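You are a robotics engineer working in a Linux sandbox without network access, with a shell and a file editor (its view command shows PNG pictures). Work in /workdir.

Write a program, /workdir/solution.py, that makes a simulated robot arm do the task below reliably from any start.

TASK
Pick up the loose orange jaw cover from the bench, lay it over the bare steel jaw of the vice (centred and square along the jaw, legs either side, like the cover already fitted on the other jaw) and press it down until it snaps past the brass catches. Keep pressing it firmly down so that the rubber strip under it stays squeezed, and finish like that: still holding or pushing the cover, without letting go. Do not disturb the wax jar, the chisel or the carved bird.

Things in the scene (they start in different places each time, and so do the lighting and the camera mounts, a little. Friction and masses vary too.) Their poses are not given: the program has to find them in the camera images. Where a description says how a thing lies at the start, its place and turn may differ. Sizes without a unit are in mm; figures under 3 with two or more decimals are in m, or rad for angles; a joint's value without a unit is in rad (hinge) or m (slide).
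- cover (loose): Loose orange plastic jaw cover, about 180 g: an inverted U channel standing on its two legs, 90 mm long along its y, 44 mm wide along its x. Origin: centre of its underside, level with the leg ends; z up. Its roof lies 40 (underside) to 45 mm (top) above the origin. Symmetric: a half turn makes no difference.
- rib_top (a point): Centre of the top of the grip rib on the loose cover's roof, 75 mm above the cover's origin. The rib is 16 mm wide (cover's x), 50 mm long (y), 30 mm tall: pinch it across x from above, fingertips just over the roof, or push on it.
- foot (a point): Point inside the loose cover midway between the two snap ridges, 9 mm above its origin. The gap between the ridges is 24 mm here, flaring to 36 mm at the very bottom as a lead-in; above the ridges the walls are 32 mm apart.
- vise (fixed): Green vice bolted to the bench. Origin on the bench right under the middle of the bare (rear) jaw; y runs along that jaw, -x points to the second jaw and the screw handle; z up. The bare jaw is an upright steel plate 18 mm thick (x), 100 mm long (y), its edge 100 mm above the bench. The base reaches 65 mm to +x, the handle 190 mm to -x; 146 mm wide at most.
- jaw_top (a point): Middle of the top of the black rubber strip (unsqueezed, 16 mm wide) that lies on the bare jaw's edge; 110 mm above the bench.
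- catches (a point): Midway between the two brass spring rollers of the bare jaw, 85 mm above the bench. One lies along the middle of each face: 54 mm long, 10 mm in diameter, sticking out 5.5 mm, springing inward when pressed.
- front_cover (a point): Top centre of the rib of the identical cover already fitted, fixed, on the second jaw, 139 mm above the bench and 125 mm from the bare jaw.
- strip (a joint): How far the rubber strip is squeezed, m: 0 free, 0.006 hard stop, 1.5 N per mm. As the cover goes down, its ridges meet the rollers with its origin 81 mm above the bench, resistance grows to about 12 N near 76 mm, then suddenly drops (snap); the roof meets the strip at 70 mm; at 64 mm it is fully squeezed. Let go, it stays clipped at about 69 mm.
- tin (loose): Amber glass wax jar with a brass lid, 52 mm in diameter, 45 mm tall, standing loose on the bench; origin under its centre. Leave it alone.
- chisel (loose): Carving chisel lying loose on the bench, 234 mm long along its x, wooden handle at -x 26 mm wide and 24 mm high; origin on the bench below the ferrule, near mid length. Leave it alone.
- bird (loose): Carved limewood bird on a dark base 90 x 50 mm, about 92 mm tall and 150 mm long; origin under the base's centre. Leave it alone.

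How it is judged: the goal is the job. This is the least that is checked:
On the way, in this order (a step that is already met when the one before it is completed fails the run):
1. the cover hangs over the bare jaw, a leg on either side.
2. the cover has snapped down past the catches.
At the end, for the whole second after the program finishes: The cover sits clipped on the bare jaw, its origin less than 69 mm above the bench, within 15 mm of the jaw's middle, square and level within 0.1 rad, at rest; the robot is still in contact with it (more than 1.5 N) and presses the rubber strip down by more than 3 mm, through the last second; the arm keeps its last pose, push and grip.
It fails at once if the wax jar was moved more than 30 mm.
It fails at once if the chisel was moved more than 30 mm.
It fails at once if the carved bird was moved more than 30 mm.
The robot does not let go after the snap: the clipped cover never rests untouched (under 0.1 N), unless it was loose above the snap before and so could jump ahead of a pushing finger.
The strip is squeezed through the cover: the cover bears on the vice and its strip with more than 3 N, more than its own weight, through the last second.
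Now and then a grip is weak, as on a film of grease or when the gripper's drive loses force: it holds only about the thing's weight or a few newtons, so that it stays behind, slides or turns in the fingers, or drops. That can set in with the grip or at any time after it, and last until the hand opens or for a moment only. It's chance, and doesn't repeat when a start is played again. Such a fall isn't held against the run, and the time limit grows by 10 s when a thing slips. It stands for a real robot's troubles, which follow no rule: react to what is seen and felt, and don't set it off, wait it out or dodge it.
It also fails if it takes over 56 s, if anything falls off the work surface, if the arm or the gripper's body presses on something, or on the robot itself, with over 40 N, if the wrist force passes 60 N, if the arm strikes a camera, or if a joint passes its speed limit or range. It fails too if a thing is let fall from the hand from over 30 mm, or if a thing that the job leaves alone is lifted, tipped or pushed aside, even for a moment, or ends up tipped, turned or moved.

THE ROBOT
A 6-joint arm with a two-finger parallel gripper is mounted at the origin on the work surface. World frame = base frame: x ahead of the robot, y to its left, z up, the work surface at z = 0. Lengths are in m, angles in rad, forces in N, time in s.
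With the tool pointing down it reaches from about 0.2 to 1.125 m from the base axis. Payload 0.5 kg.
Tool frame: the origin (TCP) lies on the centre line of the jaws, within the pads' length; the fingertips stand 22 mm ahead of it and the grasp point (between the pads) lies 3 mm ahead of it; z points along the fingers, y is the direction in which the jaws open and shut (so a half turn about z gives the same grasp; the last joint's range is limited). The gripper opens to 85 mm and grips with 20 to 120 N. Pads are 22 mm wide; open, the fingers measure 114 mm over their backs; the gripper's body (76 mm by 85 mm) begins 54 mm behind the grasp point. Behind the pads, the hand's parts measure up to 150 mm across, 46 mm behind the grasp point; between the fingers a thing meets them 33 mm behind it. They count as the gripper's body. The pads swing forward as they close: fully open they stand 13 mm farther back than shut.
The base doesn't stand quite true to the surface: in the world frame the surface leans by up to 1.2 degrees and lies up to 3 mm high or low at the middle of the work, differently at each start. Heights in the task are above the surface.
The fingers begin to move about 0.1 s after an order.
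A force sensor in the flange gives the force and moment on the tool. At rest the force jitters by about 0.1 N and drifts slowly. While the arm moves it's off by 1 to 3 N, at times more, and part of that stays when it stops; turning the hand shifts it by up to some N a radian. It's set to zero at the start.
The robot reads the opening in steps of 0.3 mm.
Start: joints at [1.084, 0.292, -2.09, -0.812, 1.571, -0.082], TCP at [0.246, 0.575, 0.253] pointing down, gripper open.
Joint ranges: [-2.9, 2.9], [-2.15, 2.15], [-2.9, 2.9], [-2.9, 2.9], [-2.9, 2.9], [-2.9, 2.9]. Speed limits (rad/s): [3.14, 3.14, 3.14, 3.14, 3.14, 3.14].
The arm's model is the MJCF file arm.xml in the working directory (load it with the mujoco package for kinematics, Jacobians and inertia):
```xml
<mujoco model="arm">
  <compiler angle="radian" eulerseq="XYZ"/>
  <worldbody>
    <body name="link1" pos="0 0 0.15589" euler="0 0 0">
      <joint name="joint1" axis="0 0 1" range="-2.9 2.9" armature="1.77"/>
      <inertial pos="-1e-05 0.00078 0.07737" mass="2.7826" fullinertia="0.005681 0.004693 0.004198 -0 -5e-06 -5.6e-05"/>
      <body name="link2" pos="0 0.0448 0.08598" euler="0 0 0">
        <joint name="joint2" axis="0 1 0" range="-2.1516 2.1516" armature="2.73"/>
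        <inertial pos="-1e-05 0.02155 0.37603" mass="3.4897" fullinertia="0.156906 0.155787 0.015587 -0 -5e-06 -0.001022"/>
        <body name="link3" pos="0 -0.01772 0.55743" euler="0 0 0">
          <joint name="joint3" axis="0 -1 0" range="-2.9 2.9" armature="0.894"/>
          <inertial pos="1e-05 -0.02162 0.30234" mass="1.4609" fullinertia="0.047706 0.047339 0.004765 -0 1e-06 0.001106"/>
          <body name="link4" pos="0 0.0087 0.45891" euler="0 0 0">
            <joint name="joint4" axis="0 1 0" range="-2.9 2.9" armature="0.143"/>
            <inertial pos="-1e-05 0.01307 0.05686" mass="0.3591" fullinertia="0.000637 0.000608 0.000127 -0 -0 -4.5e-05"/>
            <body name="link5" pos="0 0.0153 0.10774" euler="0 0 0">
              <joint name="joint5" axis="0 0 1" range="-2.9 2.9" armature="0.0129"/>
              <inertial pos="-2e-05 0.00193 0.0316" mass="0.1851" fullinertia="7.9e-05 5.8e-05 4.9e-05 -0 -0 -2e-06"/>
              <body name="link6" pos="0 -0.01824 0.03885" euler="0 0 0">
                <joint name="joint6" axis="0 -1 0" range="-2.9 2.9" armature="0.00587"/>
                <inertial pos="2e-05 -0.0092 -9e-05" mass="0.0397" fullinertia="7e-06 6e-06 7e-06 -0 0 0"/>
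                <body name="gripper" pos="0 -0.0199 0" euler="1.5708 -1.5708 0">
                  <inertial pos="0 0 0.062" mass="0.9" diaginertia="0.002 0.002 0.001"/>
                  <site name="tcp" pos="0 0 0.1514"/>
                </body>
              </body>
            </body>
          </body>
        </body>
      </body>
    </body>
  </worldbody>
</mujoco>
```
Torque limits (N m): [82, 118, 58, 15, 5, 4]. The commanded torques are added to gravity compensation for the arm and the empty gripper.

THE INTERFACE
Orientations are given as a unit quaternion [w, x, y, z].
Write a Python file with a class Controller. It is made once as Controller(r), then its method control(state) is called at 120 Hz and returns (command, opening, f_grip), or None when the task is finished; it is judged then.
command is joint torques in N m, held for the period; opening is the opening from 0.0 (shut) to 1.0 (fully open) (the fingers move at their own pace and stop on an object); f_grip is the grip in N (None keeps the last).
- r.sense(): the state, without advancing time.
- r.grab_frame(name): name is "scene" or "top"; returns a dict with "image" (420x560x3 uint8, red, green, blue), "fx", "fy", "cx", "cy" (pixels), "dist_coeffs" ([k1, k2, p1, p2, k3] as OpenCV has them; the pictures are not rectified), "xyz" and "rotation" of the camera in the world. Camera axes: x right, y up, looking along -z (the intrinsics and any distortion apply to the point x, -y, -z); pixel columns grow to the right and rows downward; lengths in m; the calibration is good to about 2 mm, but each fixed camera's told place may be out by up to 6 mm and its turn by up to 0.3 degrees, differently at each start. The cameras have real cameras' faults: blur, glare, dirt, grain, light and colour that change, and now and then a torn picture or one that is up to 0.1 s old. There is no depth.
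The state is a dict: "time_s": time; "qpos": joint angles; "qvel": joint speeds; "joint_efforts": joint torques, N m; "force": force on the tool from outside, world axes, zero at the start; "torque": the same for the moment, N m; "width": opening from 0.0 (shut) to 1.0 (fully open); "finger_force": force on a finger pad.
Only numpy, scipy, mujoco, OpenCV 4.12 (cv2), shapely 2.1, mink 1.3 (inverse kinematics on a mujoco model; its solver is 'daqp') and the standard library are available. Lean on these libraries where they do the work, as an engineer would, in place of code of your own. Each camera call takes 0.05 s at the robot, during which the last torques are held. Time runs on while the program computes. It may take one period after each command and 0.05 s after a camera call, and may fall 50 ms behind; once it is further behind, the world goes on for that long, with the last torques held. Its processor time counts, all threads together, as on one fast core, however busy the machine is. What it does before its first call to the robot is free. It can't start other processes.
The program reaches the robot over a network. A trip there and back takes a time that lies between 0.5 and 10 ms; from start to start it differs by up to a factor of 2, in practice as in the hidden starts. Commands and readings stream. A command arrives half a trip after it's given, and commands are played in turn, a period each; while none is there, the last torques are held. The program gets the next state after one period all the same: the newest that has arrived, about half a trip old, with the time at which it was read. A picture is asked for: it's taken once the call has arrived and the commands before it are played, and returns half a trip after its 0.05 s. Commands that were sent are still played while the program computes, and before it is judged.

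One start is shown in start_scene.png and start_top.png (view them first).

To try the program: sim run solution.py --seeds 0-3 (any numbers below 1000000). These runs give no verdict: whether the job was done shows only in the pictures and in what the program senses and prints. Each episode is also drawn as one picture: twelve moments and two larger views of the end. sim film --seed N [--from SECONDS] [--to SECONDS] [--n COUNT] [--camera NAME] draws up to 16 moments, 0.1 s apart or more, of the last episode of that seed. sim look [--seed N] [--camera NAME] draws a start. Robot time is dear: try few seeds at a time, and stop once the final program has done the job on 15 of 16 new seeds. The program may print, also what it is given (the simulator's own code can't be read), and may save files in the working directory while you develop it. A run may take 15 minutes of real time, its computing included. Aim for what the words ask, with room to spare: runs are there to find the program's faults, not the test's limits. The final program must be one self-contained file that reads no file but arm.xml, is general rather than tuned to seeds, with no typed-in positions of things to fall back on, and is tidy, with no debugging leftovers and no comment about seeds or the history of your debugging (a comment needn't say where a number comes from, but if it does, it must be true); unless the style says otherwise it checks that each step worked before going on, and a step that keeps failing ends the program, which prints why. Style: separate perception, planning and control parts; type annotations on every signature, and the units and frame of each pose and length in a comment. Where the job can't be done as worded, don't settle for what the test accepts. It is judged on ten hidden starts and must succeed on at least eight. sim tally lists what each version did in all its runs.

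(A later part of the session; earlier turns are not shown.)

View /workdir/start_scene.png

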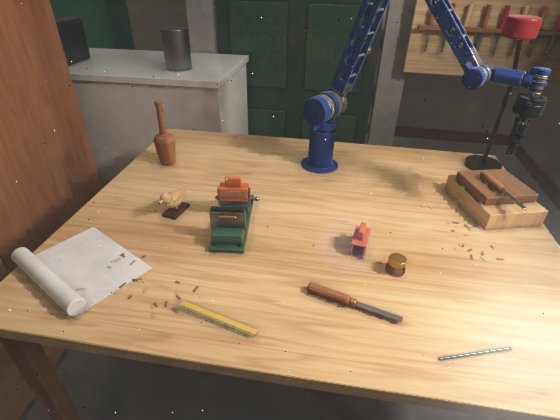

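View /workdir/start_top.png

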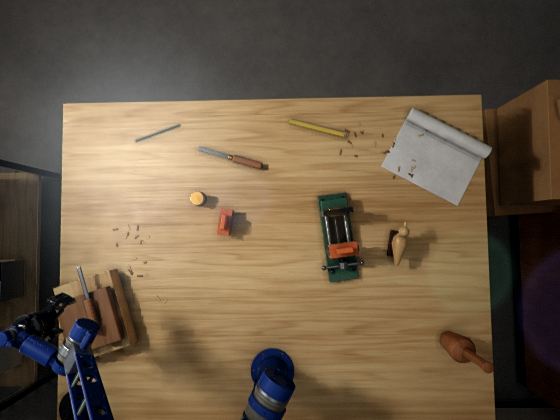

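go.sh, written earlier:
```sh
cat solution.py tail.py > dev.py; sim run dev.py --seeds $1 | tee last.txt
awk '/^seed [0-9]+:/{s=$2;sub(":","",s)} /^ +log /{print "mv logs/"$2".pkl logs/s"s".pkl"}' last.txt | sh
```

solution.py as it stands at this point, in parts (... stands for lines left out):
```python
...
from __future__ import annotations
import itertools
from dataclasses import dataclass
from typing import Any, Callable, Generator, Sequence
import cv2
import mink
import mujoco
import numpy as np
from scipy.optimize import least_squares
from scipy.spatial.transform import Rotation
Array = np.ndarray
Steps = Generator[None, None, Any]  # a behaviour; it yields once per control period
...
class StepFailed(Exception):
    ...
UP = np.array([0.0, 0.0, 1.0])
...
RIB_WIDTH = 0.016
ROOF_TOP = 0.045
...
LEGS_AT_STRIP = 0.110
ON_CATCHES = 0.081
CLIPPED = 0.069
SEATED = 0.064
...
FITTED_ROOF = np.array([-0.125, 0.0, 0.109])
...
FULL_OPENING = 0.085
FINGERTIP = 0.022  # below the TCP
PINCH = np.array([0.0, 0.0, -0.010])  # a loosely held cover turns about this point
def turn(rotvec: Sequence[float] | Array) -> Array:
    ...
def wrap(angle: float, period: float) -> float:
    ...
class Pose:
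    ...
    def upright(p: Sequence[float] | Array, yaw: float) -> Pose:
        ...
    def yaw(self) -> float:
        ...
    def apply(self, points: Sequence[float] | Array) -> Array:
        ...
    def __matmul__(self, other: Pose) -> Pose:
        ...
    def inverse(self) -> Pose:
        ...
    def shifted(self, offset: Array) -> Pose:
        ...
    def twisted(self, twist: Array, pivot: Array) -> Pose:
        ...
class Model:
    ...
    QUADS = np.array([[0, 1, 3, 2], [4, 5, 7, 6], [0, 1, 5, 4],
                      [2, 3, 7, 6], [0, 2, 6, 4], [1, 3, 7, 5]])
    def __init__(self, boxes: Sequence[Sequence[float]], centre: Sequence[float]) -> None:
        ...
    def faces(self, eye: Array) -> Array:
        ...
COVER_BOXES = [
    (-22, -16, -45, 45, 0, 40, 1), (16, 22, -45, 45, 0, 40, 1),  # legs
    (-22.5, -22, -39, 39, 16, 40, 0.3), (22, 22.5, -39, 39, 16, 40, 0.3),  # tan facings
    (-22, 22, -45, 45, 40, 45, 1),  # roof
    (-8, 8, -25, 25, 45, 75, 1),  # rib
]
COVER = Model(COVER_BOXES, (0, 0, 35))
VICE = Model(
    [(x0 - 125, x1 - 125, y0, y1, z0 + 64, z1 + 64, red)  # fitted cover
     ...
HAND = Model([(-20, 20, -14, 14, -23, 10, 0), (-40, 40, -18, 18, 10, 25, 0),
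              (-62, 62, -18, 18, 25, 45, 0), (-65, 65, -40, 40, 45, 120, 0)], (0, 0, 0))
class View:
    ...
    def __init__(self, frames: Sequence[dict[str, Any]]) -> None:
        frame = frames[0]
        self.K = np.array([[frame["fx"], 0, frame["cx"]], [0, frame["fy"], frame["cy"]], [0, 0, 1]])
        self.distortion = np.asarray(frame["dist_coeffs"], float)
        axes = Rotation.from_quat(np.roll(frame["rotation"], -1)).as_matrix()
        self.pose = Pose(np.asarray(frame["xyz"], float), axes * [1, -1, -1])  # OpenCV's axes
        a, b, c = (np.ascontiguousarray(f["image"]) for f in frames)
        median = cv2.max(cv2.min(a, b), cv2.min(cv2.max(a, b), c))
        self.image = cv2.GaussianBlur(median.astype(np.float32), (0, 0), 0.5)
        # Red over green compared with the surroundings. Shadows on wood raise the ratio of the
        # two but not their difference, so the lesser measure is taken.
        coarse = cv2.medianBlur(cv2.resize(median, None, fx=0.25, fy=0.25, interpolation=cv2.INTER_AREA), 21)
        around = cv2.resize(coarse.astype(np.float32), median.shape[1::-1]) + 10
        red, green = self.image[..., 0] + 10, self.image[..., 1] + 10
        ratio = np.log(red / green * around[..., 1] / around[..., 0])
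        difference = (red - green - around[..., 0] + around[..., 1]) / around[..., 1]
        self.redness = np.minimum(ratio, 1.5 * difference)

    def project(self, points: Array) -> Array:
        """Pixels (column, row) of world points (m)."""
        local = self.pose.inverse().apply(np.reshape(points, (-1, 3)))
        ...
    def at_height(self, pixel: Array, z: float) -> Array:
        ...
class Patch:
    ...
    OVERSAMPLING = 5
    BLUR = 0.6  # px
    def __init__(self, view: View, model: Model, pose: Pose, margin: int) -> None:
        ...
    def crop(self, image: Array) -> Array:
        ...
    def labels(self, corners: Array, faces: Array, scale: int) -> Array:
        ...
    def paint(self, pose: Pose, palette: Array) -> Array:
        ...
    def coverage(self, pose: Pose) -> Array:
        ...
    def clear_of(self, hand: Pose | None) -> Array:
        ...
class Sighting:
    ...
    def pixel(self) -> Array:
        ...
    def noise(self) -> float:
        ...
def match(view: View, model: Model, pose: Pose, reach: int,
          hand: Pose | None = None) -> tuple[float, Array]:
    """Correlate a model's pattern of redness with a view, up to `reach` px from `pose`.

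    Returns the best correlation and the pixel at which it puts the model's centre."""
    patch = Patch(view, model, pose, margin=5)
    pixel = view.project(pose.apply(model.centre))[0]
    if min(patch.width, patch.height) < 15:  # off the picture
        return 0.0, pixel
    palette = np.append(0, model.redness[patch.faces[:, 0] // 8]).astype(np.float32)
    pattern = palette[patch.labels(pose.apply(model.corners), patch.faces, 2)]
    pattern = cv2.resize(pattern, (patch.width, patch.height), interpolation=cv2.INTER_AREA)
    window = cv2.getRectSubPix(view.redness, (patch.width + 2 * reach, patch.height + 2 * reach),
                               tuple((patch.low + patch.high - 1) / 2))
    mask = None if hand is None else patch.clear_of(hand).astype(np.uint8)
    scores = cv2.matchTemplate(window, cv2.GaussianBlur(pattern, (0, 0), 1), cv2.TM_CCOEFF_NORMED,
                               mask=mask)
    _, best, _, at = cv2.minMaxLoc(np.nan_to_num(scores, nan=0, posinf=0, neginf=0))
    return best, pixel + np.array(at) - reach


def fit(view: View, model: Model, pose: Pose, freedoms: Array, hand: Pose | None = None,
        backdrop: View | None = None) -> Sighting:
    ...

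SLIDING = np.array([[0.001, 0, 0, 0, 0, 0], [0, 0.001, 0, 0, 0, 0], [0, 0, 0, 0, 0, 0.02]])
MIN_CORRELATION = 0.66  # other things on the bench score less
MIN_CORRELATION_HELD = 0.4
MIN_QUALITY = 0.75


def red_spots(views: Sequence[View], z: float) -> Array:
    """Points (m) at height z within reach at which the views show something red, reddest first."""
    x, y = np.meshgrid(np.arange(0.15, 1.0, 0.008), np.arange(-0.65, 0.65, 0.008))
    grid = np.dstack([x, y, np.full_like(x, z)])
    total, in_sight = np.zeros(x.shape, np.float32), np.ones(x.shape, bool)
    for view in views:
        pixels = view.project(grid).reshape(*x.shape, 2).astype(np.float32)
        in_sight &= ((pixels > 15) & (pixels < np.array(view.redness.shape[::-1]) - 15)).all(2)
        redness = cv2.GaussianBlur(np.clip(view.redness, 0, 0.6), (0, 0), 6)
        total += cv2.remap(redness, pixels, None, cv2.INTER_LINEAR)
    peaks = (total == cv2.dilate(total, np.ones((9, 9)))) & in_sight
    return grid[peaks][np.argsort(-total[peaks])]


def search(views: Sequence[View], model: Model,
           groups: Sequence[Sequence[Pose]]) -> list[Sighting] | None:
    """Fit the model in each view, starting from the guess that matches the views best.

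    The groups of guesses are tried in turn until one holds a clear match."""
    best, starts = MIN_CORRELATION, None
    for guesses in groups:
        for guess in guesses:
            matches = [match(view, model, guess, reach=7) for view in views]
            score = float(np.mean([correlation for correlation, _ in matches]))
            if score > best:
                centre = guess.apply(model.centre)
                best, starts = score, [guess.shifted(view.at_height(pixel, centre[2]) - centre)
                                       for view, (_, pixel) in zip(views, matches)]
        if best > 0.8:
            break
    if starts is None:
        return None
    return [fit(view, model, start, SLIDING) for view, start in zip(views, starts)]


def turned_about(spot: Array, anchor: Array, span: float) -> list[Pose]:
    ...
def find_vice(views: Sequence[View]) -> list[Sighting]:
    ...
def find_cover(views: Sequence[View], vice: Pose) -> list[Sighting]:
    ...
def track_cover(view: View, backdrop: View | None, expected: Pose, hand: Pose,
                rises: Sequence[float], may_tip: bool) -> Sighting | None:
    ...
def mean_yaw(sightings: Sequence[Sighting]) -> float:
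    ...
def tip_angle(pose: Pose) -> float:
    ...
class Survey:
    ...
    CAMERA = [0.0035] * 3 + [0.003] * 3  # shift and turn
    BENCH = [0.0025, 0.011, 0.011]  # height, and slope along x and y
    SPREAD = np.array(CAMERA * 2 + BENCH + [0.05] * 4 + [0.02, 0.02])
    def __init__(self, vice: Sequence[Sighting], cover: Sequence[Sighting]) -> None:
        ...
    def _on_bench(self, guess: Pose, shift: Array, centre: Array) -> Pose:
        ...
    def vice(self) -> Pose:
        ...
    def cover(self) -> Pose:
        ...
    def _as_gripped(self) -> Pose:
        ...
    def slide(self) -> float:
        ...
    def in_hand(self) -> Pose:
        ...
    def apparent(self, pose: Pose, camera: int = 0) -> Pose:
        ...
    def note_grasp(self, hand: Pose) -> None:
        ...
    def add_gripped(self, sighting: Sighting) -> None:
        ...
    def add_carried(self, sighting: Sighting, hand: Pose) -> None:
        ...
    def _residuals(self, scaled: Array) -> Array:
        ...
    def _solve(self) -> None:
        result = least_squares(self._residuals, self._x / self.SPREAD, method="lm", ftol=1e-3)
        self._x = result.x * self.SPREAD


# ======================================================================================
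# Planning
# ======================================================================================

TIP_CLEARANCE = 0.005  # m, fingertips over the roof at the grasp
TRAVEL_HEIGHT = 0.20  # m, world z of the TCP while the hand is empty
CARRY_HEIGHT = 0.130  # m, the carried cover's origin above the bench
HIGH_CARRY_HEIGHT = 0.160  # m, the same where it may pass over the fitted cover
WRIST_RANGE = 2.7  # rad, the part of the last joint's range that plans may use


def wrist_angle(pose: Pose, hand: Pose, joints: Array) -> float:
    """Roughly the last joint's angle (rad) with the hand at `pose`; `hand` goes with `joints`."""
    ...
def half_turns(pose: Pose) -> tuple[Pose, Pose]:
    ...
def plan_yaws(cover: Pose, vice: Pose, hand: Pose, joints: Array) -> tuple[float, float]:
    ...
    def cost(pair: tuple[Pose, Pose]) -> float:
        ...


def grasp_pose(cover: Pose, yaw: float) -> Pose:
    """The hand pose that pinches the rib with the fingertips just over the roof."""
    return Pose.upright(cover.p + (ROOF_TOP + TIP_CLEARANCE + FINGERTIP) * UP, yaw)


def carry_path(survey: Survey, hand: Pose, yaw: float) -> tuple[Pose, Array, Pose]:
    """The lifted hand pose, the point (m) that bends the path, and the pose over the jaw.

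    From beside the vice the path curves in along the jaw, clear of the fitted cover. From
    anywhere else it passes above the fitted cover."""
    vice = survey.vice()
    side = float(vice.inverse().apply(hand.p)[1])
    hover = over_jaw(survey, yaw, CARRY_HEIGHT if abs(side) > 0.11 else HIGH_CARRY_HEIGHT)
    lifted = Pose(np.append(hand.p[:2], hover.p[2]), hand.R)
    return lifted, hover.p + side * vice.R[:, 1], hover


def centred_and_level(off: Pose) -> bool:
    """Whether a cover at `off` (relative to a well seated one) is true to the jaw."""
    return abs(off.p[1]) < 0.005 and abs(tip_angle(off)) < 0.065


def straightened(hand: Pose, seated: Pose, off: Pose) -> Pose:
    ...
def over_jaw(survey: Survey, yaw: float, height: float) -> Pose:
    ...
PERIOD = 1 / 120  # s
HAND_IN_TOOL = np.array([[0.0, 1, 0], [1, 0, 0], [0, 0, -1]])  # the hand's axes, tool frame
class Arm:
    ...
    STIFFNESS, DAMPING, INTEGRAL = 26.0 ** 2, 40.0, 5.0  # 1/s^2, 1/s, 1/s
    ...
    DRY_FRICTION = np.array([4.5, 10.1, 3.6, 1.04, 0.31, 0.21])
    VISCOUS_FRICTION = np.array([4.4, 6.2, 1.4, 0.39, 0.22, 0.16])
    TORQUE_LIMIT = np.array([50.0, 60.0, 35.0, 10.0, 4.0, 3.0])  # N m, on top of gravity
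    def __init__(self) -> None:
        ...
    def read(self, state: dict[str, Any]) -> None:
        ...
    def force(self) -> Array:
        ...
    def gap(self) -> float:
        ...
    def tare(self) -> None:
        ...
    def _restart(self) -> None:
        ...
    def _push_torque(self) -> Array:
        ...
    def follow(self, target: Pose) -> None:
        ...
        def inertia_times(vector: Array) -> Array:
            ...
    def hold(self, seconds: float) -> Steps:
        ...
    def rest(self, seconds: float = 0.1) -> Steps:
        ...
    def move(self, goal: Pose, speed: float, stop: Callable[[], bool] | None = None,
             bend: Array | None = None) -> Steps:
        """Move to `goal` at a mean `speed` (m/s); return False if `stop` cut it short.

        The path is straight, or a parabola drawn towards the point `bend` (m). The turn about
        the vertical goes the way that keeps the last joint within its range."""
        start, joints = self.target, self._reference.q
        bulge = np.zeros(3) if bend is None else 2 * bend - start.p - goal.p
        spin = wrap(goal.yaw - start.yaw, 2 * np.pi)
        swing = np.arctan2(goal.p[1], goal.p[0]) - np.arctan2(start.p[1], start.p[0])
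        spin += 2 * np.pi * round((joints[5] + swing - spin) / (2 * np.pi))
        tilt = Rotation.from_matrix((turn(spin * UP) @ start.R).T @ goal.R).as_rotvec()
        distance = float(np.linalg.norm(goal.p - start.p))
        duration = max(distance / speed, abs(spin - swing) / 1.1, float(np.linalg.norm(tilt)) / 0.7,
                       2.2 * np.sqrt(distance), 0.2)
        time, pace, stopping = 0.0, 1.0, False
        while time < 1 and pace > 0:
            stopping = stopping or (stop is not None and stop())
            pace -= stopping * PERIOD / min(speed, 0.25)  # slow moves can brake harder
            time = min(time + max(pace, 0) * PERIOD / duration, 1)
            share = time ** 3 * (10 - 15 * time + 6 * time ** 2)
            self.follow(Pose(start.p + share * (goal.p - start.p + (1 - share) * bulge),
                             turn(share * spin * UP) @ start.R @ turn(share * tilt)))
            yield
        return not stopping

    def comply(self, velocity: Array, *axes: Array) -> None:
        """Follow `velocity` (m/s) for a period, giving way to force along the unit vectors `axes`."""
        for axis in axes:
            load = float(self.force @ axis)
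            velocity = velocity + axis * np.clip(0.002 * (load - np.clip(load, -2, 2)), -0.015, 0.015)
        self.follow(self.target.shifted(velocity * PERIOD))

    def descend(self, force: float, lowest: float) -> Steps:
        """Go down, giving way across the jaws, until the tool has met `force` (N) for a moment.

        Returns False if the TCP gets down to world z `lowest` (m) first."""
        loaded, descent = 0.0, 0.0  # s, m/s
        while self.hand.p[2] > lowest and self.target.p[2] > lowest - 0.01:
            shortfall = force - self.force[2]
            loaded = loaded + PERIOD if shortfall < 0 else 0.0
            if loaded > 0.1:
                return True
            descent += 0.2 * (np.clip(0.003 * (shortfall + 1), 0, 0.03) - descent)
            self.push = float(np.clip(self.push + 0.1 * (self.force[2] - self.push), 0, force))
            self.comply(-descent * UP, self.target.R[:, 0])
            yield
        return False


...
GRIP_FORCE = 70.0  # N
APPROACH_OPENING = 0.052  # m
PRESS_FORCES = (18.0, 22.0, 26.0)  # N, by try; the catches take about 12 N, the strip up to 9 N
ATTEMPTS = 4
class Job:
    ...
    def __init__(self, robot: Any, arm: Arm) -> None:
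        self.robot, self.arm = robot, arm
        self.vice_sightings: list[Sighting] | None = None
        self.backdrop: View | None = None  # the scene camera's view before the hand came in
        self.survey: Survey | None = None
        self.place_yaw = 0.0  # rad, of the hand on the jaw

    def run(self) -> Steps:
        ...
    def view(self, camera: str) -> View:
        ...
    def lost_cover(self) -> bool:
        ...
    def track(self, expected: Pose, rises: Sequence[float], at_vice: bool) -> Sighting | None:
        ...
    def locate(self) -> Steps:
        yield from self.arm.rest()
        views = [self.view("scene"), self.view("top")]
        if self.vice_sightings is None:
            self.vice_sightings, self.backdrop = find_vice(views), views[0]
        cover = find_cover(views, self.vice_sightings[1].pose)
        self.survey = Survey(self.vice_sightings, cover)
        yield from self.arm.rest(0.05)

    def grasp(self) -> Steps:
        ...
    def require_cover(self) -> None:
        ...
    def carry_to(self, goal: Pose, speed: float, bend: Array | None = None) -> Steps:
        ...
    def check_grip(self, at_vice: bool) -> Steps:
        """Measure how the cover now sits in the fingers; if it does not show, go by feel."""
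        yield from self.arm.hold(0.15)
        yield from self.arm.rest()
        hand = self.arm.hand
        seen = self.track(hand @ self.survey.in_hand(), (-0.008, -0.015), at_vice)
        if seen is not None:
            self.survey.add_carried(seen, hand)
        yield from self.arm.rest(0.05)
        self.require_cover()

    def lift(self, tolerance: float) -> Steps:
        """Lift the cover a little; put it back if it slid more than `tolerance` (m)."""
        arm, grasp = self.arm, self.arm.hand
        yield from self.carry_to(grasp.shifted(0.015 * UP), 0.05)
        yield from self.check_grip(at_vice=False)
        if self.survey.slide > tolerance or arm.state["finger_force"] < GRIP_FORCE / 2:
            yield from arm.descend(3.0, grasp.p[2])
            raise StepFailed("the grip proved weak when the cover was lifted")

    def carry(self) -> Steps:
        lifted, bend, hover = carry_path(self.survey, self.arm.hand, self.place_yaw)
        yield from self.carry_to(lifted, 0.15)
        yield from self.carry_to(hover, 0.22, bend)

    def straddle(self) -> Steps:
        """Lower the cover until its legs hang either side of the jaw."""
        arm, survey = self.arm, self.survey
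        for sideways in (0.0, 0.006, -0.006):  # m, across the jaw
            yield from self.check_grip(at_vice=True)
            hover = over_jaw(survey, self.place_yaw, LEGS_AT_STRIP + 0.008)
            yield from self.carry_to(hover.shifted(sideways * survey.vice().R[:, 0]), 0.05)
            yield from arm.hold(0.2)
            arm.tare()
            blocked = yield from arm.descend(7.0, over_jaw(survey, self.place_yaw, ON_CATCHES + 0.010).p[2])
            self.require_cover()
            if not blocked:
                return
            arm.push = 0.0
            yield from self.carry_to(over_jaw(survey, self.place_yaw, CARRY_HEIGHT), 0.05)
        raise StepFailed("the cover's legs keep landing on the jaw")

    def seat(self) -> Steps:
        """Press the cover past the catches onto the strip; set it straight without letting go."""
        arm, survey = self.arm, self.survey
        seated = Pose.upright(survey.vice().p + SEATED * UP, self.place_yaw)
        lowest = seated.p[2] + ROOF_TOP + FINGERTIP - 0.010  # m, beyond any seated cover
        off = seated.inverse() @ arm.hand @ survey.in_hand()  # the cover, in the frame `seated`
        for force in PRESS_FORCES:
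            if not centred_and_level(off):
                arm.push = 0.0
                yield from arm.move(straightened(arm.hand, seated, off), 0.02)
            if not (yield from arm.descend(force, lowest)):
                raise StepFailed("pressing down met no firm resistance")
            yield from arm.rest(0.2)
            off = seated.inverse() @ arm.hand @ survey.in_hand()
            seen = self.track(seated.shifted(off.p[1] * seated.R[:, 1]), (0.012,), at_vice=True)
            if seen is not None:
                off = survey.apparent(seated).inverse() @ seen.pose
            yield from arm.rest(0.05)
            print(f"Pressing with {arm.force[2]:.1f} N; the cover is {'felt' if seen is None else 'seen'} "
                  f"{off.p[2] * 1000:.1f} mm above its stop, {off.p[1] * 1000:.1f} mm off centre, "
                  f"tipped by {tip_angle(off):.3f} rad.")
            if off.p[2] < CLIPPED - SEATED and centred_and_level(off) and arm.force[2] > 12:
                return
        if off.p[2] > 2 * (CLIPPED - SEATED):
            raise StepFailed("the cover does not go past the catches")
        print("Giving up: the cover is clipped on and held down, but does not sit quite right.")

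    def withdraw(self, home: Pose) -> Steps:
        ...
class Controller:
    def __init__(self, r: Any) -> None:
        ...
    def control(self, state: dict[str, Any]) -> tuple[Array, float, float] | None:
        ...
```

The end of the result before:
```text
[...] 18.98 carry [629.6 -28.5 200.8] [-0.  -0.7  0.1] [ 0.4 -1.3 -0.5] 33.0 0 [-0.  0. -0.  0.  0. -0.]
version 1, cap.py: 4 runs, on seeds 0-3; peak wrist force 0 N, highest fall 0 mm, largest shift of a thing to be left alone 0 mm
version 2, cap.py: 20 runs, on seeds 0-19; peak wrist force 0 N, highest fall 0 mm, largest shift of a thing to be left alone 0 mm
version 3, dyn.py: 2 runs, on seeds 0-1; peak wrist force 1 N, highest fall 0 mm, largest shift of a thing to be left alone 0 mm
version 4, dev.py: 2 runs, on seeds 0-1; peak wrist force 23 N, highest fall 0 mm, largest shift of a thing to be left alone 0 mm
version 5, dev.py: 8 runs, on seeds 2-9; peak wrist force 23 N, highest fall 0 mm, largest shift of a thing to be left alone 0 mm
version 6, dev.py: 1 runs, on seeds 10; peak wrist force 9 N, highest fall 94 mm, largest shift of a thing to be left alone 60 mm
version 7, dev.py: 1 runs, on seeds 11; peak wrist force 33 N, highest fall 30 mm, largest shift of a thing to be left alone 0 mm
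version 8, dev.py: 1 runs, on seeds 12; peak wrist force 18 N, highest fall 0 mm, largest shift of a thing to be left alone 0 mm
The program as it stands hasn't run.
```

```bash
cd /workdir; cat > drop.py <<'E'
import mujoco,numpy as np
from scipy.spatial.transform import Rotation as R
X='''<mujoco><option timestep="0.001" cone="elliptic"/><default><geom friction="%f" solref="0.005 1"/></default><worldbody><geom type="plane" size="1 1 .1"/><body><freejoint/>
<geom type="box" size=".003 .045 .02" pos=".019 0 .02" mass=".05"/><geom type="box" size=".003 .045 .02" pos="-.019 0 .02" mass=".05"/><geom type="box" size=".022 .045 .0025" pos="0 0 .0425" mass=".04"/><geom type="box" size=".008 .025 .015" pos="0 0 .06" mass=".04"/></body></worldbody></mujoco>'''
rng=np.random.default_rng(0)
for h in(.02,.06,.13):
  o=[]
  for v in(0,.1,.2,.3,.4,.5):
    up=0;dist=[]
    for k in range(40):
        m=mujoco.MjModel.from_xml_string(X%rng.uniform(.4,1));d=mujoco.MjData(m);a=rng.uniform(0,6.28)
        d.qpos[2]=h;d.qpos[3:]=R.from_rotvec(rng.normal(0,[.08,.03,0])).as_quat(scalar_first=True);d.qvel[:2]=v*np.cos(a),v*np.sin(a);d.qvel[3:]=rng.normal(0,[.7,.5,.7])
        mujoco.mj_step(m,d,1200);up+=d.xmat[1][8]>.95;dist.append(np.hypot(*d.qpos[:2]))
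    o.append('%3d%% %3dmm'%(up*2.5,np.max(dist)*1e3))
  print(h,' | '.join(o))
E
python drop.py
cat > t9.py <<'E'
from solution import *
import pickle,glob
rows=[]
for fn in sorted(glob.glob('data/s0*')):
    d=pickle.load(open(fn,'rb'));V=[View(d[c][:3]) for c in ('scene','top')];r=[]
    y,x=np.meshgrid(np.arange(.55,-.45,-.005),np.arange(.9,.25,-.005));g=np.dstack([x,y,x*0+.03])
    for v in V:
        im=cv2.GaussianBlur(v.image,(0,0),1.2)+10
        ar=cv2.resize(cv2.medianBlur(cv2.resize(v.image.astype(np.uint8),None,fx=.25,fy=.25,interpolation=cv2.INTER_AREA),13).astype(np.float32),(560,420))+10
        l=np.log(im/ar);a=np.hypot(2*(l[...,0]-l[...,1]),l[...,1]-l[...,2])
        r.append(cv2.remap(a,v.project(g).reshape(*x.shape,2).astype(np.float32),None,1))
    rows.append(np.dstack([r[0]*0,r[0]>.13,r[1]>.13])*255)
cv2.imwrite('v.png',cv2.resize(np.vstack([np.hstack(rows[i:i+4]) for i in range(0,20,4)]).astype(np.uint8),None,fx=2,fy=2))
E
python t9.py
```

View /workdir/v.png

```text
0.02 100%   2mm | 100%  10mm | 100%  17mm | 100%  26mm | 100%  33mm | 100%  46mm
0.06 100%   3mm | 100%  14mm |  97%  39mm |  95%  54mm |  97%  63mm |  97%  78mm
0.13  87%  22mm |  85%  37mm |  92%  57mm |  97%  60mm |  85%  92mm |  92% 109mm
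```

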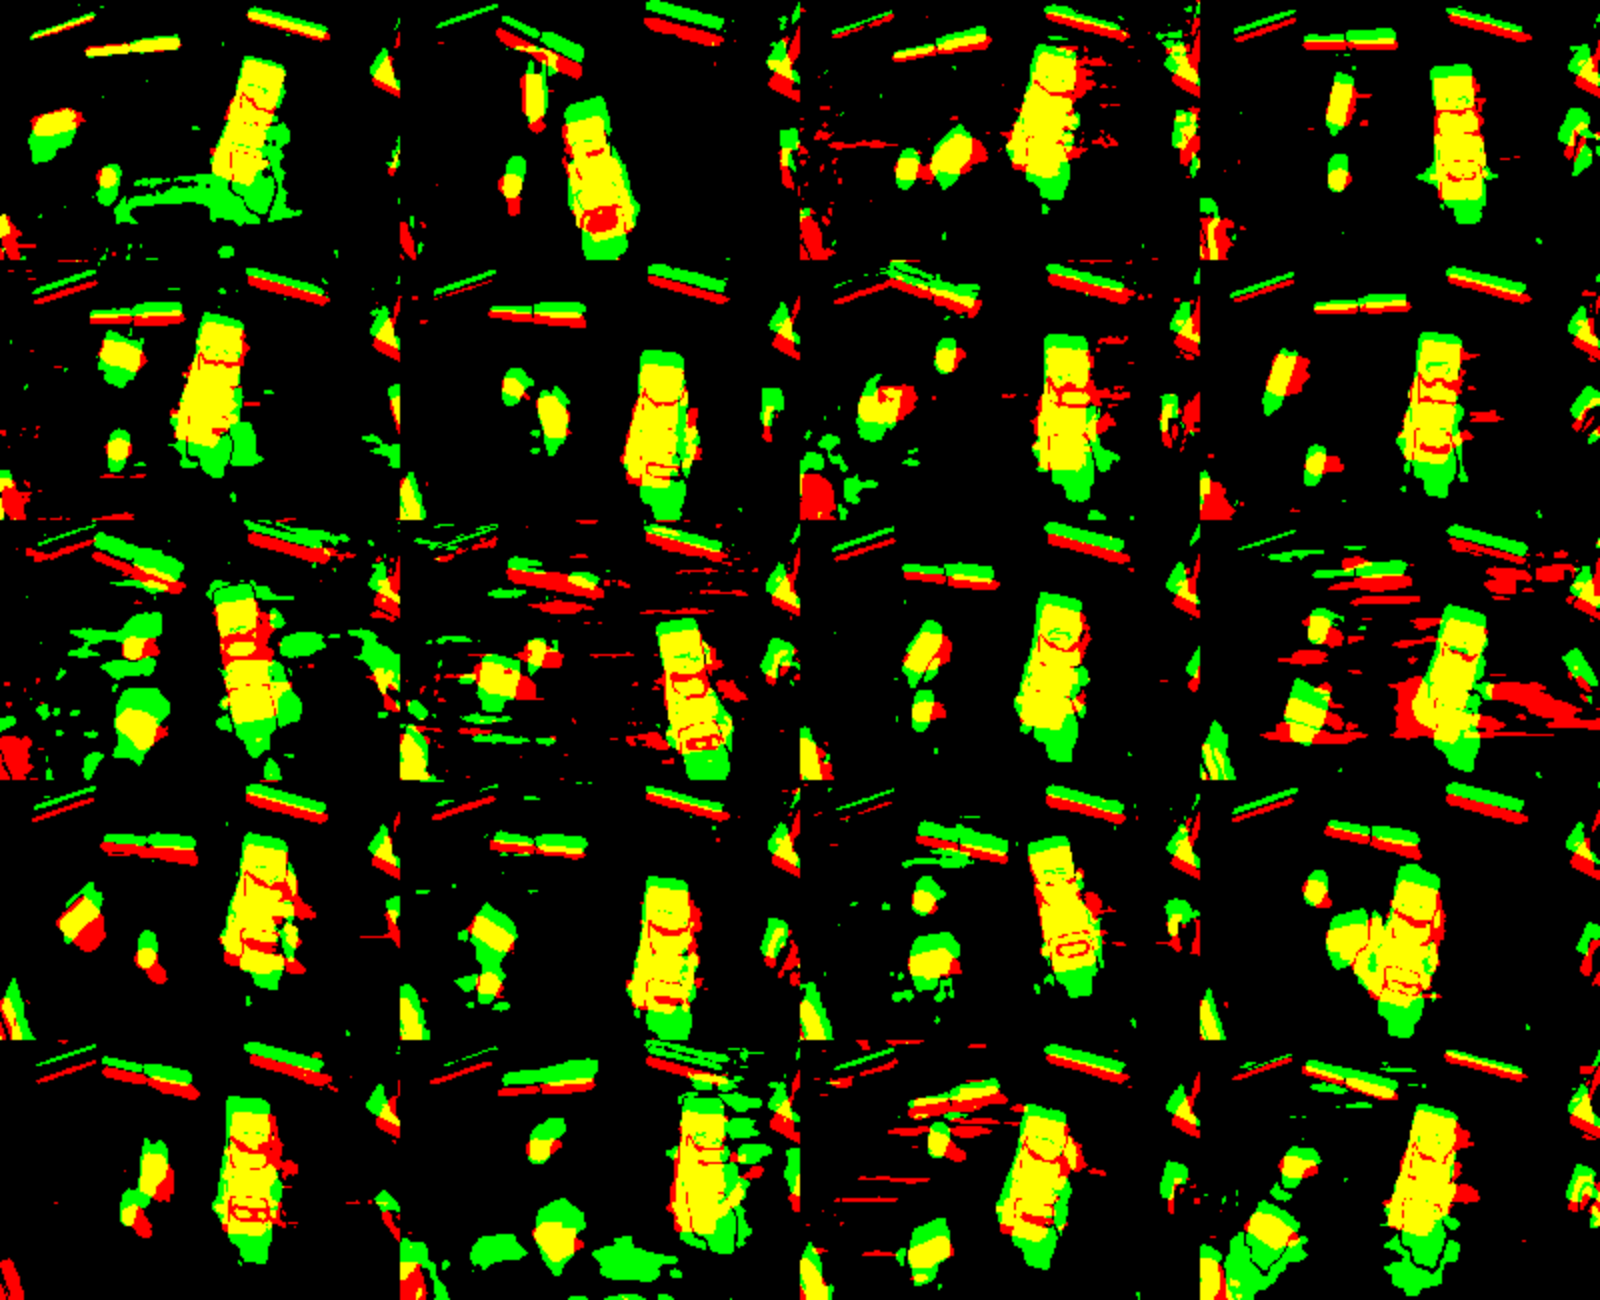

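```bash
cd /workdir; python - <<'E'
s=open('solution.py').read()
def rep(a,b):
    global s
    assert s.count(a)==1,a
    s=s.replace(a,b)
def between(a,b,new):
    global s
    i=s.index(a);j=s.index(b,i);s=s[:i]+new+s[j:]
rep("from scipy.spatial.transform","from scipy.spatial import KDTree\nfrom scipy.spatial.transform")
rep("""        self.redness = np.minimum(ratio, 1.5 * difference)
""","""        self.redness = np.minimum(ratio, 1.5 * difference)
        # How unlike its surroundings a pixel's hue is.
        logs = np.log((cv2.GaussianBlur(self.image, (0, 0), 1.2) + 10) / around)
        self.oddness = np.hypot(2 * (logs[..., 0] - logs[..., 1]), logs[..., 1] - logs[..., 2])
""")
between("def red_spots(","def search(",'''def level_grid(z: float) -> Array:
    """A grid of points (m) at height z over the space in front of the arm."""
    x, y = np.meshgrid(np.arange(0.15, 1.0, 0.008), np.arange(-0.65, 0.65, 0.008))
    return np.dstack([x, y, np.full_like(x, z)])


def sample(view: View, picture: Array, grid: Array) -> Array:
    """The values of one of a view's pictures at a grid of points (m); NaN out of sight."""
    pixels = view.project(grid).reshape(*grid.shape[:2], 2).astype(np.float32)
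    return cv2.remap(picture, pixels, None, cv2.INTER_LINEAR, borderValue=np.nan)


def red_spots(views: Sequence[View], z: float) -> Array:
    """Points (m) at height z at which the views show something red, reddest first."""
    grid = level_grid(z)
    total = np.nan_to_num(sum(sample(view, cv2.GaussianBlur(np.clip(view.redness, 0, 0.6), (0, 0), 6), grid)
                              for view in views))
    peaks = (total == cv2.dilate(total, np.ones((9, 9)))) & (total > 0)
    return grid[peaks][np.argsort(-total[peaks])]


def find_clutter(views: Sequence[View]) -> Array:
    """Points (x, y; m) of the bench at which both views show something other than wood."""
    occupied = False
    for z in (0.012, 0.032):
        grid = level_grid(z)
        occupied |= np.all([sample(view, view.oddness, grid) > 0.13 for view in views], axis=0)
    return grid[cv2.morphologyEx(occupied.astype(np.uint8), cv2.MORPH_OPEN, np.ones((2, 2))) > 0][:, :2]


''')
between("def carry_path(","def centred_and_level",'''def parabola(start: Array, bend: Array, end: Array, share: float | Array) -> Array:
    """The point at `share` (0 to 1) of a path from `start` to `end` drawn towards `bend` (m)."""
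    return (1 - share) ** 2 * start + 2 * share * (1 - share) * bend + share ** 2 * end


def plan_carry(survey: Survey, clutter: Array) -> tuple[Array, float]:
    """The path's bend (x, y; m) and its height above the bench (m).

    The path keeps away from what a dropped cover could hit, the vice's body included."""
    vice, start = survey.vice(), survey.cover().p[:2]
    end, fitted = vice.p[:2], vice.apply(FITTED_ROOF)[:2]
    others = clutter[(np.linalg.norm(clutter - start, axis=1) > 0.065)
                     & (np.linalg.norm(clutter - end, axis=1) > 0.075)]
    tree = KDTree(np.vstack([others, fitted]))

    def path(bend: Array) -> Array:
        return parabola(start, bend, end, np.linspace(0, 1, 25)[:, None])

    def cost(bend: Array) -> float:
        points = path(bend)
        nearness = np.clip(1 - tree.query(points[1:])[0] / 0.13, 0, 1)
        return float(np.linalg.norm(np.diff(points, axis=0), axis=1) @ (1 + 30 * nearness ** 2))

    offsets = itertools.product(np.linspace(-0.16, 0.16, 9), repeat=2)
    best = min(((start + end) / 2 + offset for offset in offsets), key=cost)
    over_fitted = np.linalg.norm(path(best) - fitted, axis=1).min() < 0.10
    return best, HIGH_CARRY_HEIGHT if over_fitted else CARRY_HEIGHT


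''')
rep("CARRY_HEIGHT = 0.130","CARRY_HEIGHT = 0.135")
rep("""        bulge = np.zeros(3) if bend is None else 2 * bend - start.p - goal.p
""","""        bend = (start.p + goal.p) / 2 if bend is None else bend
""")
rep("start.p + share * (goal.p - start.p + (1 - share) * bulge),","parabola(start.p, bend, goal.p, share),")
between("        lifted, bend, hover = carry_path","    def straddle",'''        hand = self.arm.hand
        hover = over_jaw(self.survey, self.place_yaw, self.carry_height)
        yield from self.carry_to(Pose(np.append(hand.p[:2], hover.p[2]), hand.R), 0.15)
        yield from self.carry_to(hover, 0.17, np.append(self.bend, hover.p[2]))

''')
rep("""        self.survey = Survey(self.vice_sightings, cover)
""","""        self.survey = Survey(self.vice_sightings, cover)
        self.bend, self.carry_height = plan_carry(self.survey, find_clutter(views))
""")
rep("""        self.place_yaw = 0.0  # rad, of the hand on the jaw
""","""        self.place_yaw = 0.0  # rad, of the hand on the jaw
        self.bend, self.carry_height = np.zeros(2), CARRY_HEIGHT  # m, see plan_carry
""")
between("    def descend(","            self.push = float",'''    def descend(self, speed: float, force: float, lowest: float) -> Steps:
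        """Go down at up to `speed` (m/s), giving way across the jaws, until the tool meets `force` (N).

        Returns False if the TCP gets down to world z `lowest` (m) first."""
        loaded, descent = 0.0, 0.0  # s, m/s
        while self.hand.p[2] > lowest and self.target.p[2] > lowest - 0.01:
            shortfall = force - self.force[2]
            loaded = loaded + PERIOD if shortfall < 0 else 0.0
            if loaded > 0.1 or shortfall < -3:
                return True
            descent += 0.2 * (speed * np.clip(shortfall / force + 0.15, 0, 1) - descent)
''')
rep("arm.descend(3.0, grasp.p[2])","arm.descend(0.02, 3.0, grasp.p[2])")
rep("""            blocked = yield from arm.descend(7.0, over_jaw(survey, self.place_yaw, ON_CATCHES + 0.010).p[2])
""","""            astride = over_jaw(survey, self.place_yaw, ON_CATCHES + 0.010)
            blocked = yield from arm.descend(0.03, 7.0, astride.p[2])
""")
rep("arm.descend(force, lowest)):","arm.descend(0.022, force, lowest)):")
rep("""            yield from arm.rest(0.2)
            off""","""            arm.push = force
            yield from arm.rest(0.2)
            off""")
rep("""                off = survey.apparent(seated).inverse() @ seen.pose
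""","""                off = seated_in_view.inverse() @ seen.pose
""")
rep("""        lowest = seated.p[2] + ROOF""","""        jaw_in_view = self.vice_sightings[0].pose
        seated_in_view = Pose(jaw_in_view.p + SEATED * UP, seated.R)  # free of the camera's errors
        lowest = seated.p[2] + ROOF""")
rep("""        result = least_squares(self._residuals, self._x / self.SPREAD, method="lm", ftol=1e-3)
""","""        lowest = np.append(np.full(len(self.SPREAD) - 1, -np.inf), -0.05)  # it cannot slide upward
        result = least_squares(self._residuals, self._x / self.SPREAD, bounds=(lowest, np.inf),
                               method="dogbox", ftol=1e-3)
""")
open('solution.py','w').write(s)
E
cat > t9.py <<'E'
from solution import *
import pickle,glob
from multiprocessing import Pool
def f(fn):
    d=pickle.load(open(fn,'rb'));V=[View(d[c][:3]) for c in ('scene','top')]
    v=find_vice(V);s=Survey(v,find_cover(V,v[1].pose));c=find_clutter(V);b,h=plan_carry(s,c)
    im=V[1].image.astype(np.uint8).copy();P=lambda p:V[1].project(np.c_[p,np.full(len(p),.03)]).round().astype(np.int32)
    for x,y in P(c): im[y,x]=(0,0,255)
    cv2.polylines(im,[P(parabola(s.cover().p[:2],b,s.vice().p[:2],np.linspace(0,1,20)[:,None]))],False,(0,255,0) if h<.14 else (255,0,255))
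    print(fn,s.vice().p.round(4),s.cover().p.round(4))
    return im[130:300,130:440]
with Pool(4) as p: rows=p.map(f,sorted(glob.glob('data/s0*')))
cv2.imwrite('v.png',cv2.resize(np.vstack([np.hstack(rows[i:i+4]) for i in range(0,20,4)]),None,fx=1.5,fy=1.5)[...,::-1])
E
OMP_NUM_THREADS=1 python t9.py | sort
```

View /workdir/v.png

```text
data/s000.pkl [ 0.6744 -0.0954 -0.0008] [0.5876 0.4147 0.0049]
data/s001.pkl [0.5419 0.0798 0.0015] [ 0.6727  0.2165 -0.0025]
data/s002.pkl [ 0.6972 -0.0814 -0.0011] [0.5178 0.1723 0.0016]
data/s003.pkl [ 6.449e-01 -8.460e-02 -6.000e-04] [ 6.439e-01  2.022e-01 -3.000e-04]
data/s004.pkl [0.6767 0.0066 0.0008] [6.643e-01 2.513e-01 1.000e-04]
data/s005.pkl [ 0.5741 -0.1    -0.0014] [0.5126 0.1712 0.0016]
data/s006.pkl [ 0.617  -0.1159 -0.0007] [5.315e-01 3.514e-01 3.000e-04]
data/s007.pkl [ 0.6307 -0.0444 -0.0014] [0.6121 0.3478 0.0028]
data/s008.pkl [ 0.639  -0.0445 -0.0007] [ 0.3841  0.2128 -0.0013]
data/s009.pkl [ 0.5554 -0.1566  0.0009] [5.053e-01 3.046e-01 3.000e-04]
data/s010.pkl [ 0.6174 -0.0952 -0.0013] [0.5715 0.2455 0.0009]
data/s011.pkl [ 5.866e-01 -1.009e-01  2.000e-04] [ 0.4223  0.2893 -0.0017]
data/s012.pkl [ 0.6663 -0.1059  0.0018] [ 0.5617  0.357  -0.0033]
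data/s013.pkl [ 5.579e-01 -1.142e-01 -3.000e-04] [0.5157 0.3235 0.0013]
data/s014.pkl [ 0.6648 -0.0848  0.0019] [ 0.4493  0.228  -0.0025]
data/s015.pkl [ 0.5756  0.0185 -0.0009] [ 5.107e-01  1.831e-01 -2.000e-04]
data/s016.pkl [ 6.56e-01 -7.29e-02 -5.00e-04] [ 0.5703  0.1752 -0.0017]
data/s017.pkl [ 0.6604 -0.2079 -0.0021] [ 4.026e-01  1.686e-01 -1.000e-04]
data/s018.pkl [ 0.6396 -0.0533  0.0009] [ 0.3746  0.2298 -0.0021]
data/s019.pkl [ 6.505e-01 -2.550e-02  5.000e-04] [0.4242 0.382  0.0011]
```

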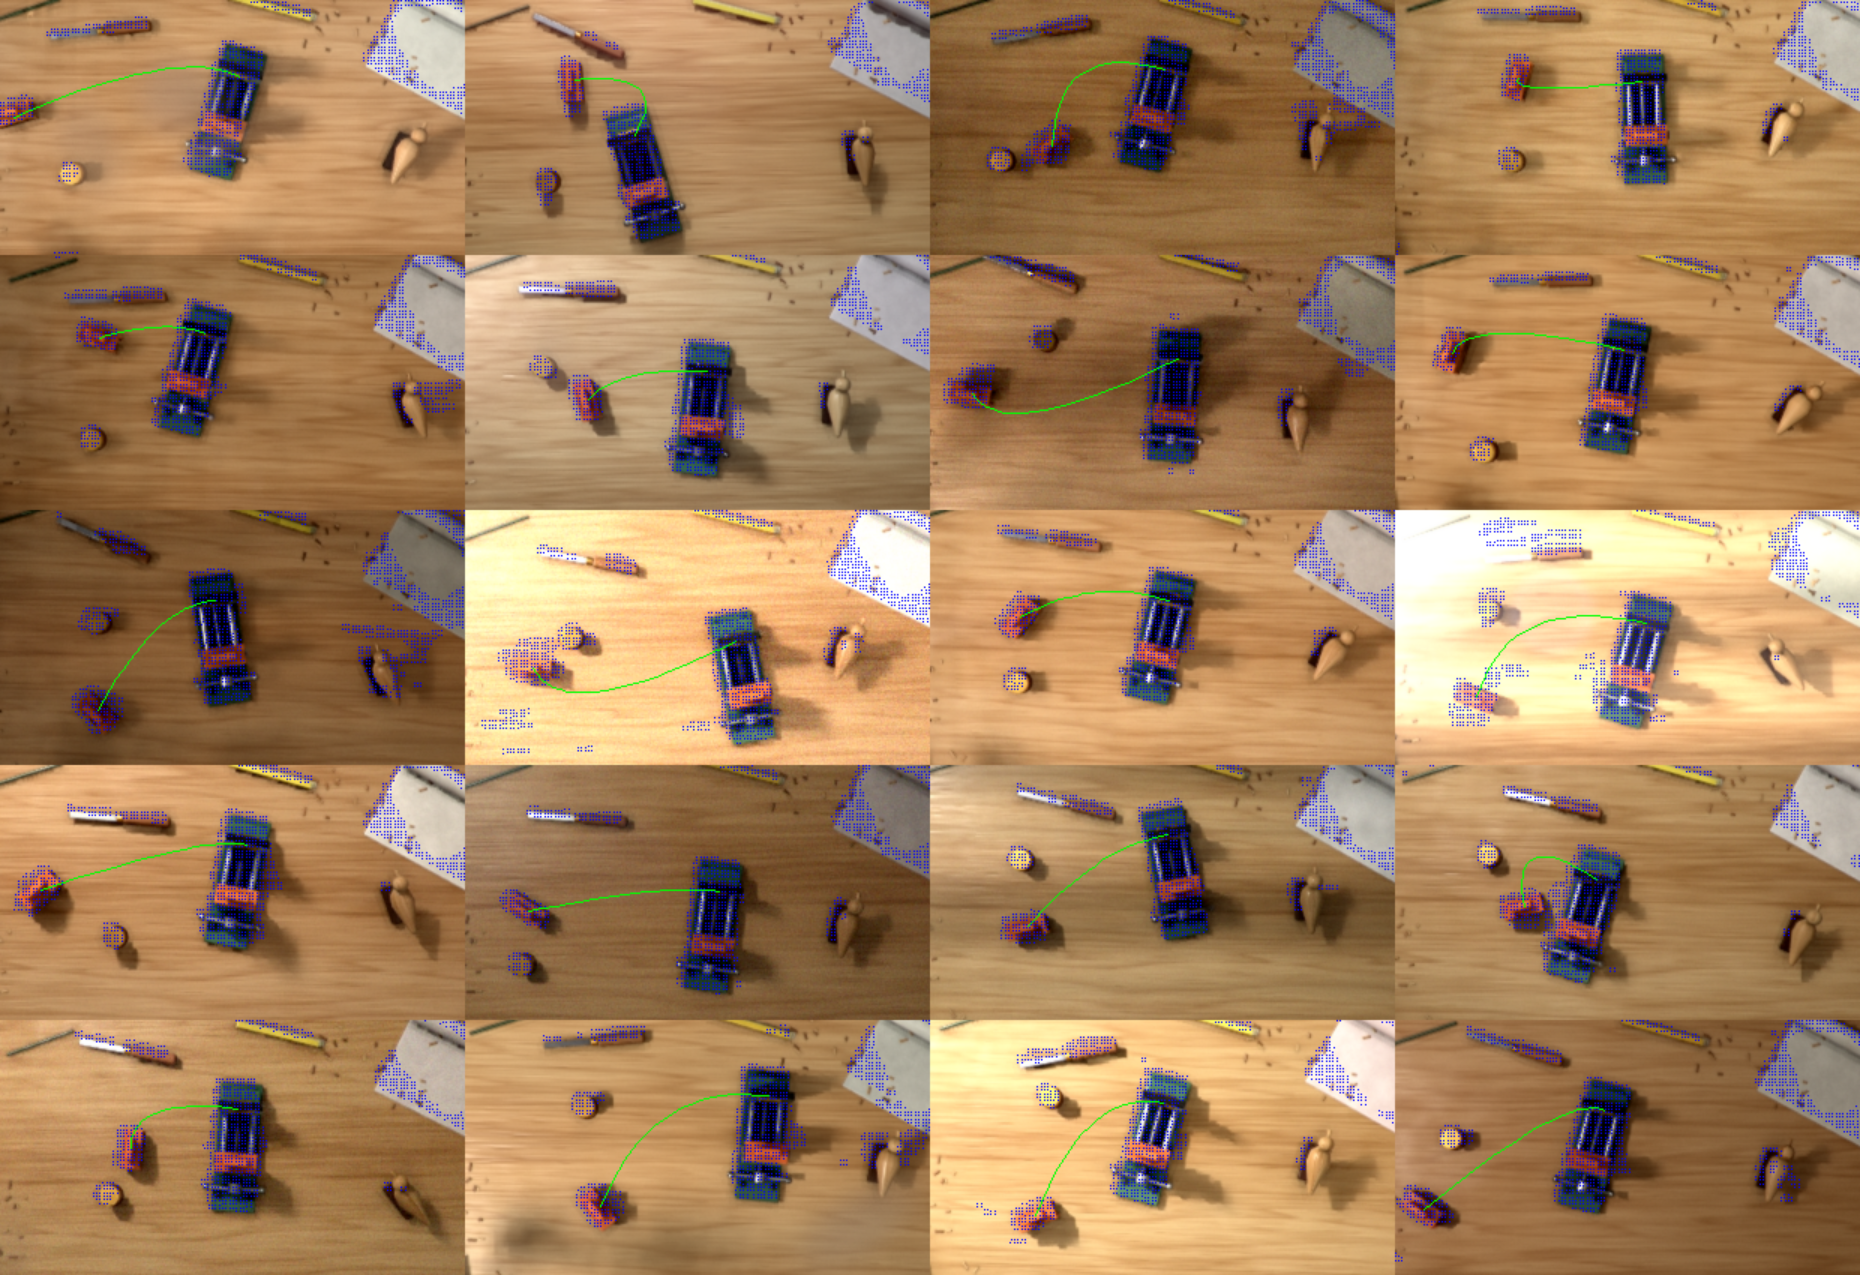

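```bash
cd /workdir; python - <<'E'
s=open('solution.py').read()
def rep(a,b):
    global s
    assert s.count(a)==1,a
    s=s.replace(a,b)
rep("""    patch = Patch(view, model, pose, margin=5)
    pixel = view.project(pose.apply(model.centre))[0]
    if min(patch.width, patch.height) < 15:  # off the picture
        return 0.0, pixel
""","""    pixel = view.project(pose.apply(model.centre))[0]
    if min(*pixel, *(view.redness.shape[::-1] - pixel)) < 15:  # too near the picture's edge
        return 0.0, pixel
    patch = Patch(view, model, pose, margin=5)
""")
rep("""        distance = float(np.linalg.norm(goal.p - start.p))
""","""        path = parabola(start.p, bend, goal.p, np.linspace(0, 1, 9)[:, None])
        distance = float(np.linalg.norm(np.diff(path, axis=0), axis=1).sum())
""")
open('solution.py','w').write(s)
E
sh go.sh 10 "('carry',1.7,.3,20)"; sh go.sh 13 "('carry',.4,.3,20)"; sh go.sh 15
```

```text
seed 10: ran (20.35 s, 1.59 s of it while the program computed)
  peaks (forces smoothed over 0.04 s; joint_speed as a share of its limit): {'wrist_N': 3.21, 'joint_speed': 0.37}
  printed:
    1.0 locate vice [617.3 -95.2  -1.4] -12 chi 1.0 cover [571.5 245.5   1. ] 55 F [0.  0.1 0.5] gap 85.0 ff 0
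       track [0.4 1.7 0.4] tip -0.000 q 0.93 ncc 0.76
    5.8 grasp vice [616.5 -96.5  -1.4] -12 chi 1.7 inhand [  0.   -0.2 -72.2] slide 0.0 in vice [-115.6  325.3    2.5] F [0.2 0.5 2. ] gap 14.9 ff 71
       track [-0.1 -0.4 -0.1] tip -0.001 q 0.94 ncc 0.82
    6.7 check_grip vice [616.6 -96.4  -1.4] -12 chi 1.8 inhand [  0.   -0.2 -72.4] slide 0.2 in vice [-116.   324.9   16.6] F [-0.1 -0.  -3. ] gap 14.9 ff 70
    Attempt 1 failed: the cover slipped out of the fingers.
    Attempt 2 failed: the cover is not to be seen standing on the bench or on the jaw.
    Attempt 3 failed: the cover is not to be seen standing on the bench or on the jaw.
    Attempt 4 failed: the cover is not to be seen standing on the bench or on the jaw.
    Giving up: no attempt worked.
    log 533936
seed 10 drawn, picture: /workdir/pics/film_40_10.png
1 run
seed 13: ran (23.6 s, 1.88 s of it while the program computed)
  peaks (forces smoothed over 0.04 s; joint_speed as a share of its limit): {'wrist_N': 8.62, 'joint_speed': 0.5}
  printed:
    1.0 locate vice [ 558.5 -114.1   -0.3] -8 chi 1.6 cover [515.9 323.6   1.3] 146 F [0.2 0.3 0.5] gap 85.0 ff 0
       track [-0.  -0.1  3.3] tip 0.000 q 0.96 ncc 0.72
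    5.6 grasp vice [ 560.6 -115.3   -0.3] -8 chi 4.6 inhand [  0.   -0.7 -71.6] slide 0.0 in vice [-106.5  427.7    2.6] F [-0.1  0.2 -2.1] gap 14.6 ff 69
       track [ 0.   0.  -0.1] tip -0.001 q 0.93 ncc 0.71
    6.5 check_grip vice [ 560.6 -115.3   -0.3] -8 chi 4.6 inhand [  0.   -0.7 -71.6] slide 0.1 in vice [-106.8  427.5   16.9] F [-0.2  0.2 -2.5] gap 14.6 ff 69
    Attempt 1 failed: the cover slipped out of the fingers.
    10.8 locate vice [ 559.2 -113.7    4.3] -8 chi 12.5 cover [437.8 319.7  -4.7] 6 F [ 0.4 -0.7 -0.6] gap 52.0 ff 0
    Attempt 2 failed: the fingers closed to 0 mm, not on the rib.
    Attempt 3 failed: the cover is not to be seen standing on the bench or on the jaw.
    Attempt 4 failed: the cover is not to be seen standing on the bench or on the jaw.
    Giving up: no attempt worked.
    log 528848
seed 13 drawn, picture: /workdir/pics/film_41_13.png
1 run
seed 15: ran (14.45 s, 0.87 s of it while the program computed)
  peaks (forces smoothed over 0.04 s; joint_speed as a share of its limit): {'wrist_N': 21.57, 'joint_speed': 0.58}
  printed:
    1.0 locate vice [575.6  18.5  -0.9] -16 chi 0.8 cover [510.7 183.1  -0.1] 16 F [0.2 0.1 0.1] gap 85.0 ff 0
       track [-0.1 -0.3  1.4] tip -0.000 q 0.95 ncc 0.76
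    5.8 grasp vice [577.   18.7  -0.8] -16 chi 1.1 inhand [  0.   -0.2 -72. ] slide 0.0 in vice [-107.6  140.6    0.9] F [ 0.4 -0.1  2.4] gap 14.6 ff 70
       track [0.  0.  0.8] tip -0.000 q 0.95 ncc 0.75
    6.7 check_grip vice [577.   18.7  -0.8] -16 chi 1.1 inhand [  0.   -0.2 -71.2] slide -0.8 in vice [-107.9  140.4   16.1] F [ 0.   0.2 -2.5] gap 14.6 ff 69
    9.1 carry vice [577.   18.7  -0.8] -16 chi 1.1 inhand [  0.   -0.2 -71.2] slide -0.8 in vice [ -0.    0.2 134.9] F [ 1.   0.2 -2.2] gap 14.6 ff 69
       track [0.  1.8 1.6] tip 0.008 q 0.94 ncc 0.64
    9.8 check_grip vice [577.4  17.3  -1.2] -16 chi 4.1 inhand [  0.   -1.3 -71.1] slide -1.0 in vice [ -0.9   0.3 135.4] F [ 0.7 -0.  -2.2] gap 14.6 ff 69
    11.2 straddle vice [577.4  17.3  -1.2] -16 chi 4.1 inhand [  0.   -1.3 -71.1] slide -1.0 in vice [-0.  0. 91.] F [ 0.3 -0.3  0.3] gap 14.6 ff 69
       track [ 0.2  0.2 -0.1] tip 0.018 q 0.96 ncc 0.69
    Pressing with 23.0 N; the cover is seen -2.8 mm above its stop, -0.9 mm off centre, tipped by 0.018 rad.
    13.2 seat vice [577.4  17.3  -1.2] -16 chi 4.1 inhand [  0.   -1.3 -71.1] slide -1.0 in vice [-0.2  0.1 63.7] F [-3.3  1.3 23. ] gap 14.6 ff 73
    log 482663
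seed 15 drawn, picture: /workdir/pics/film_42_15.png
1 run
```

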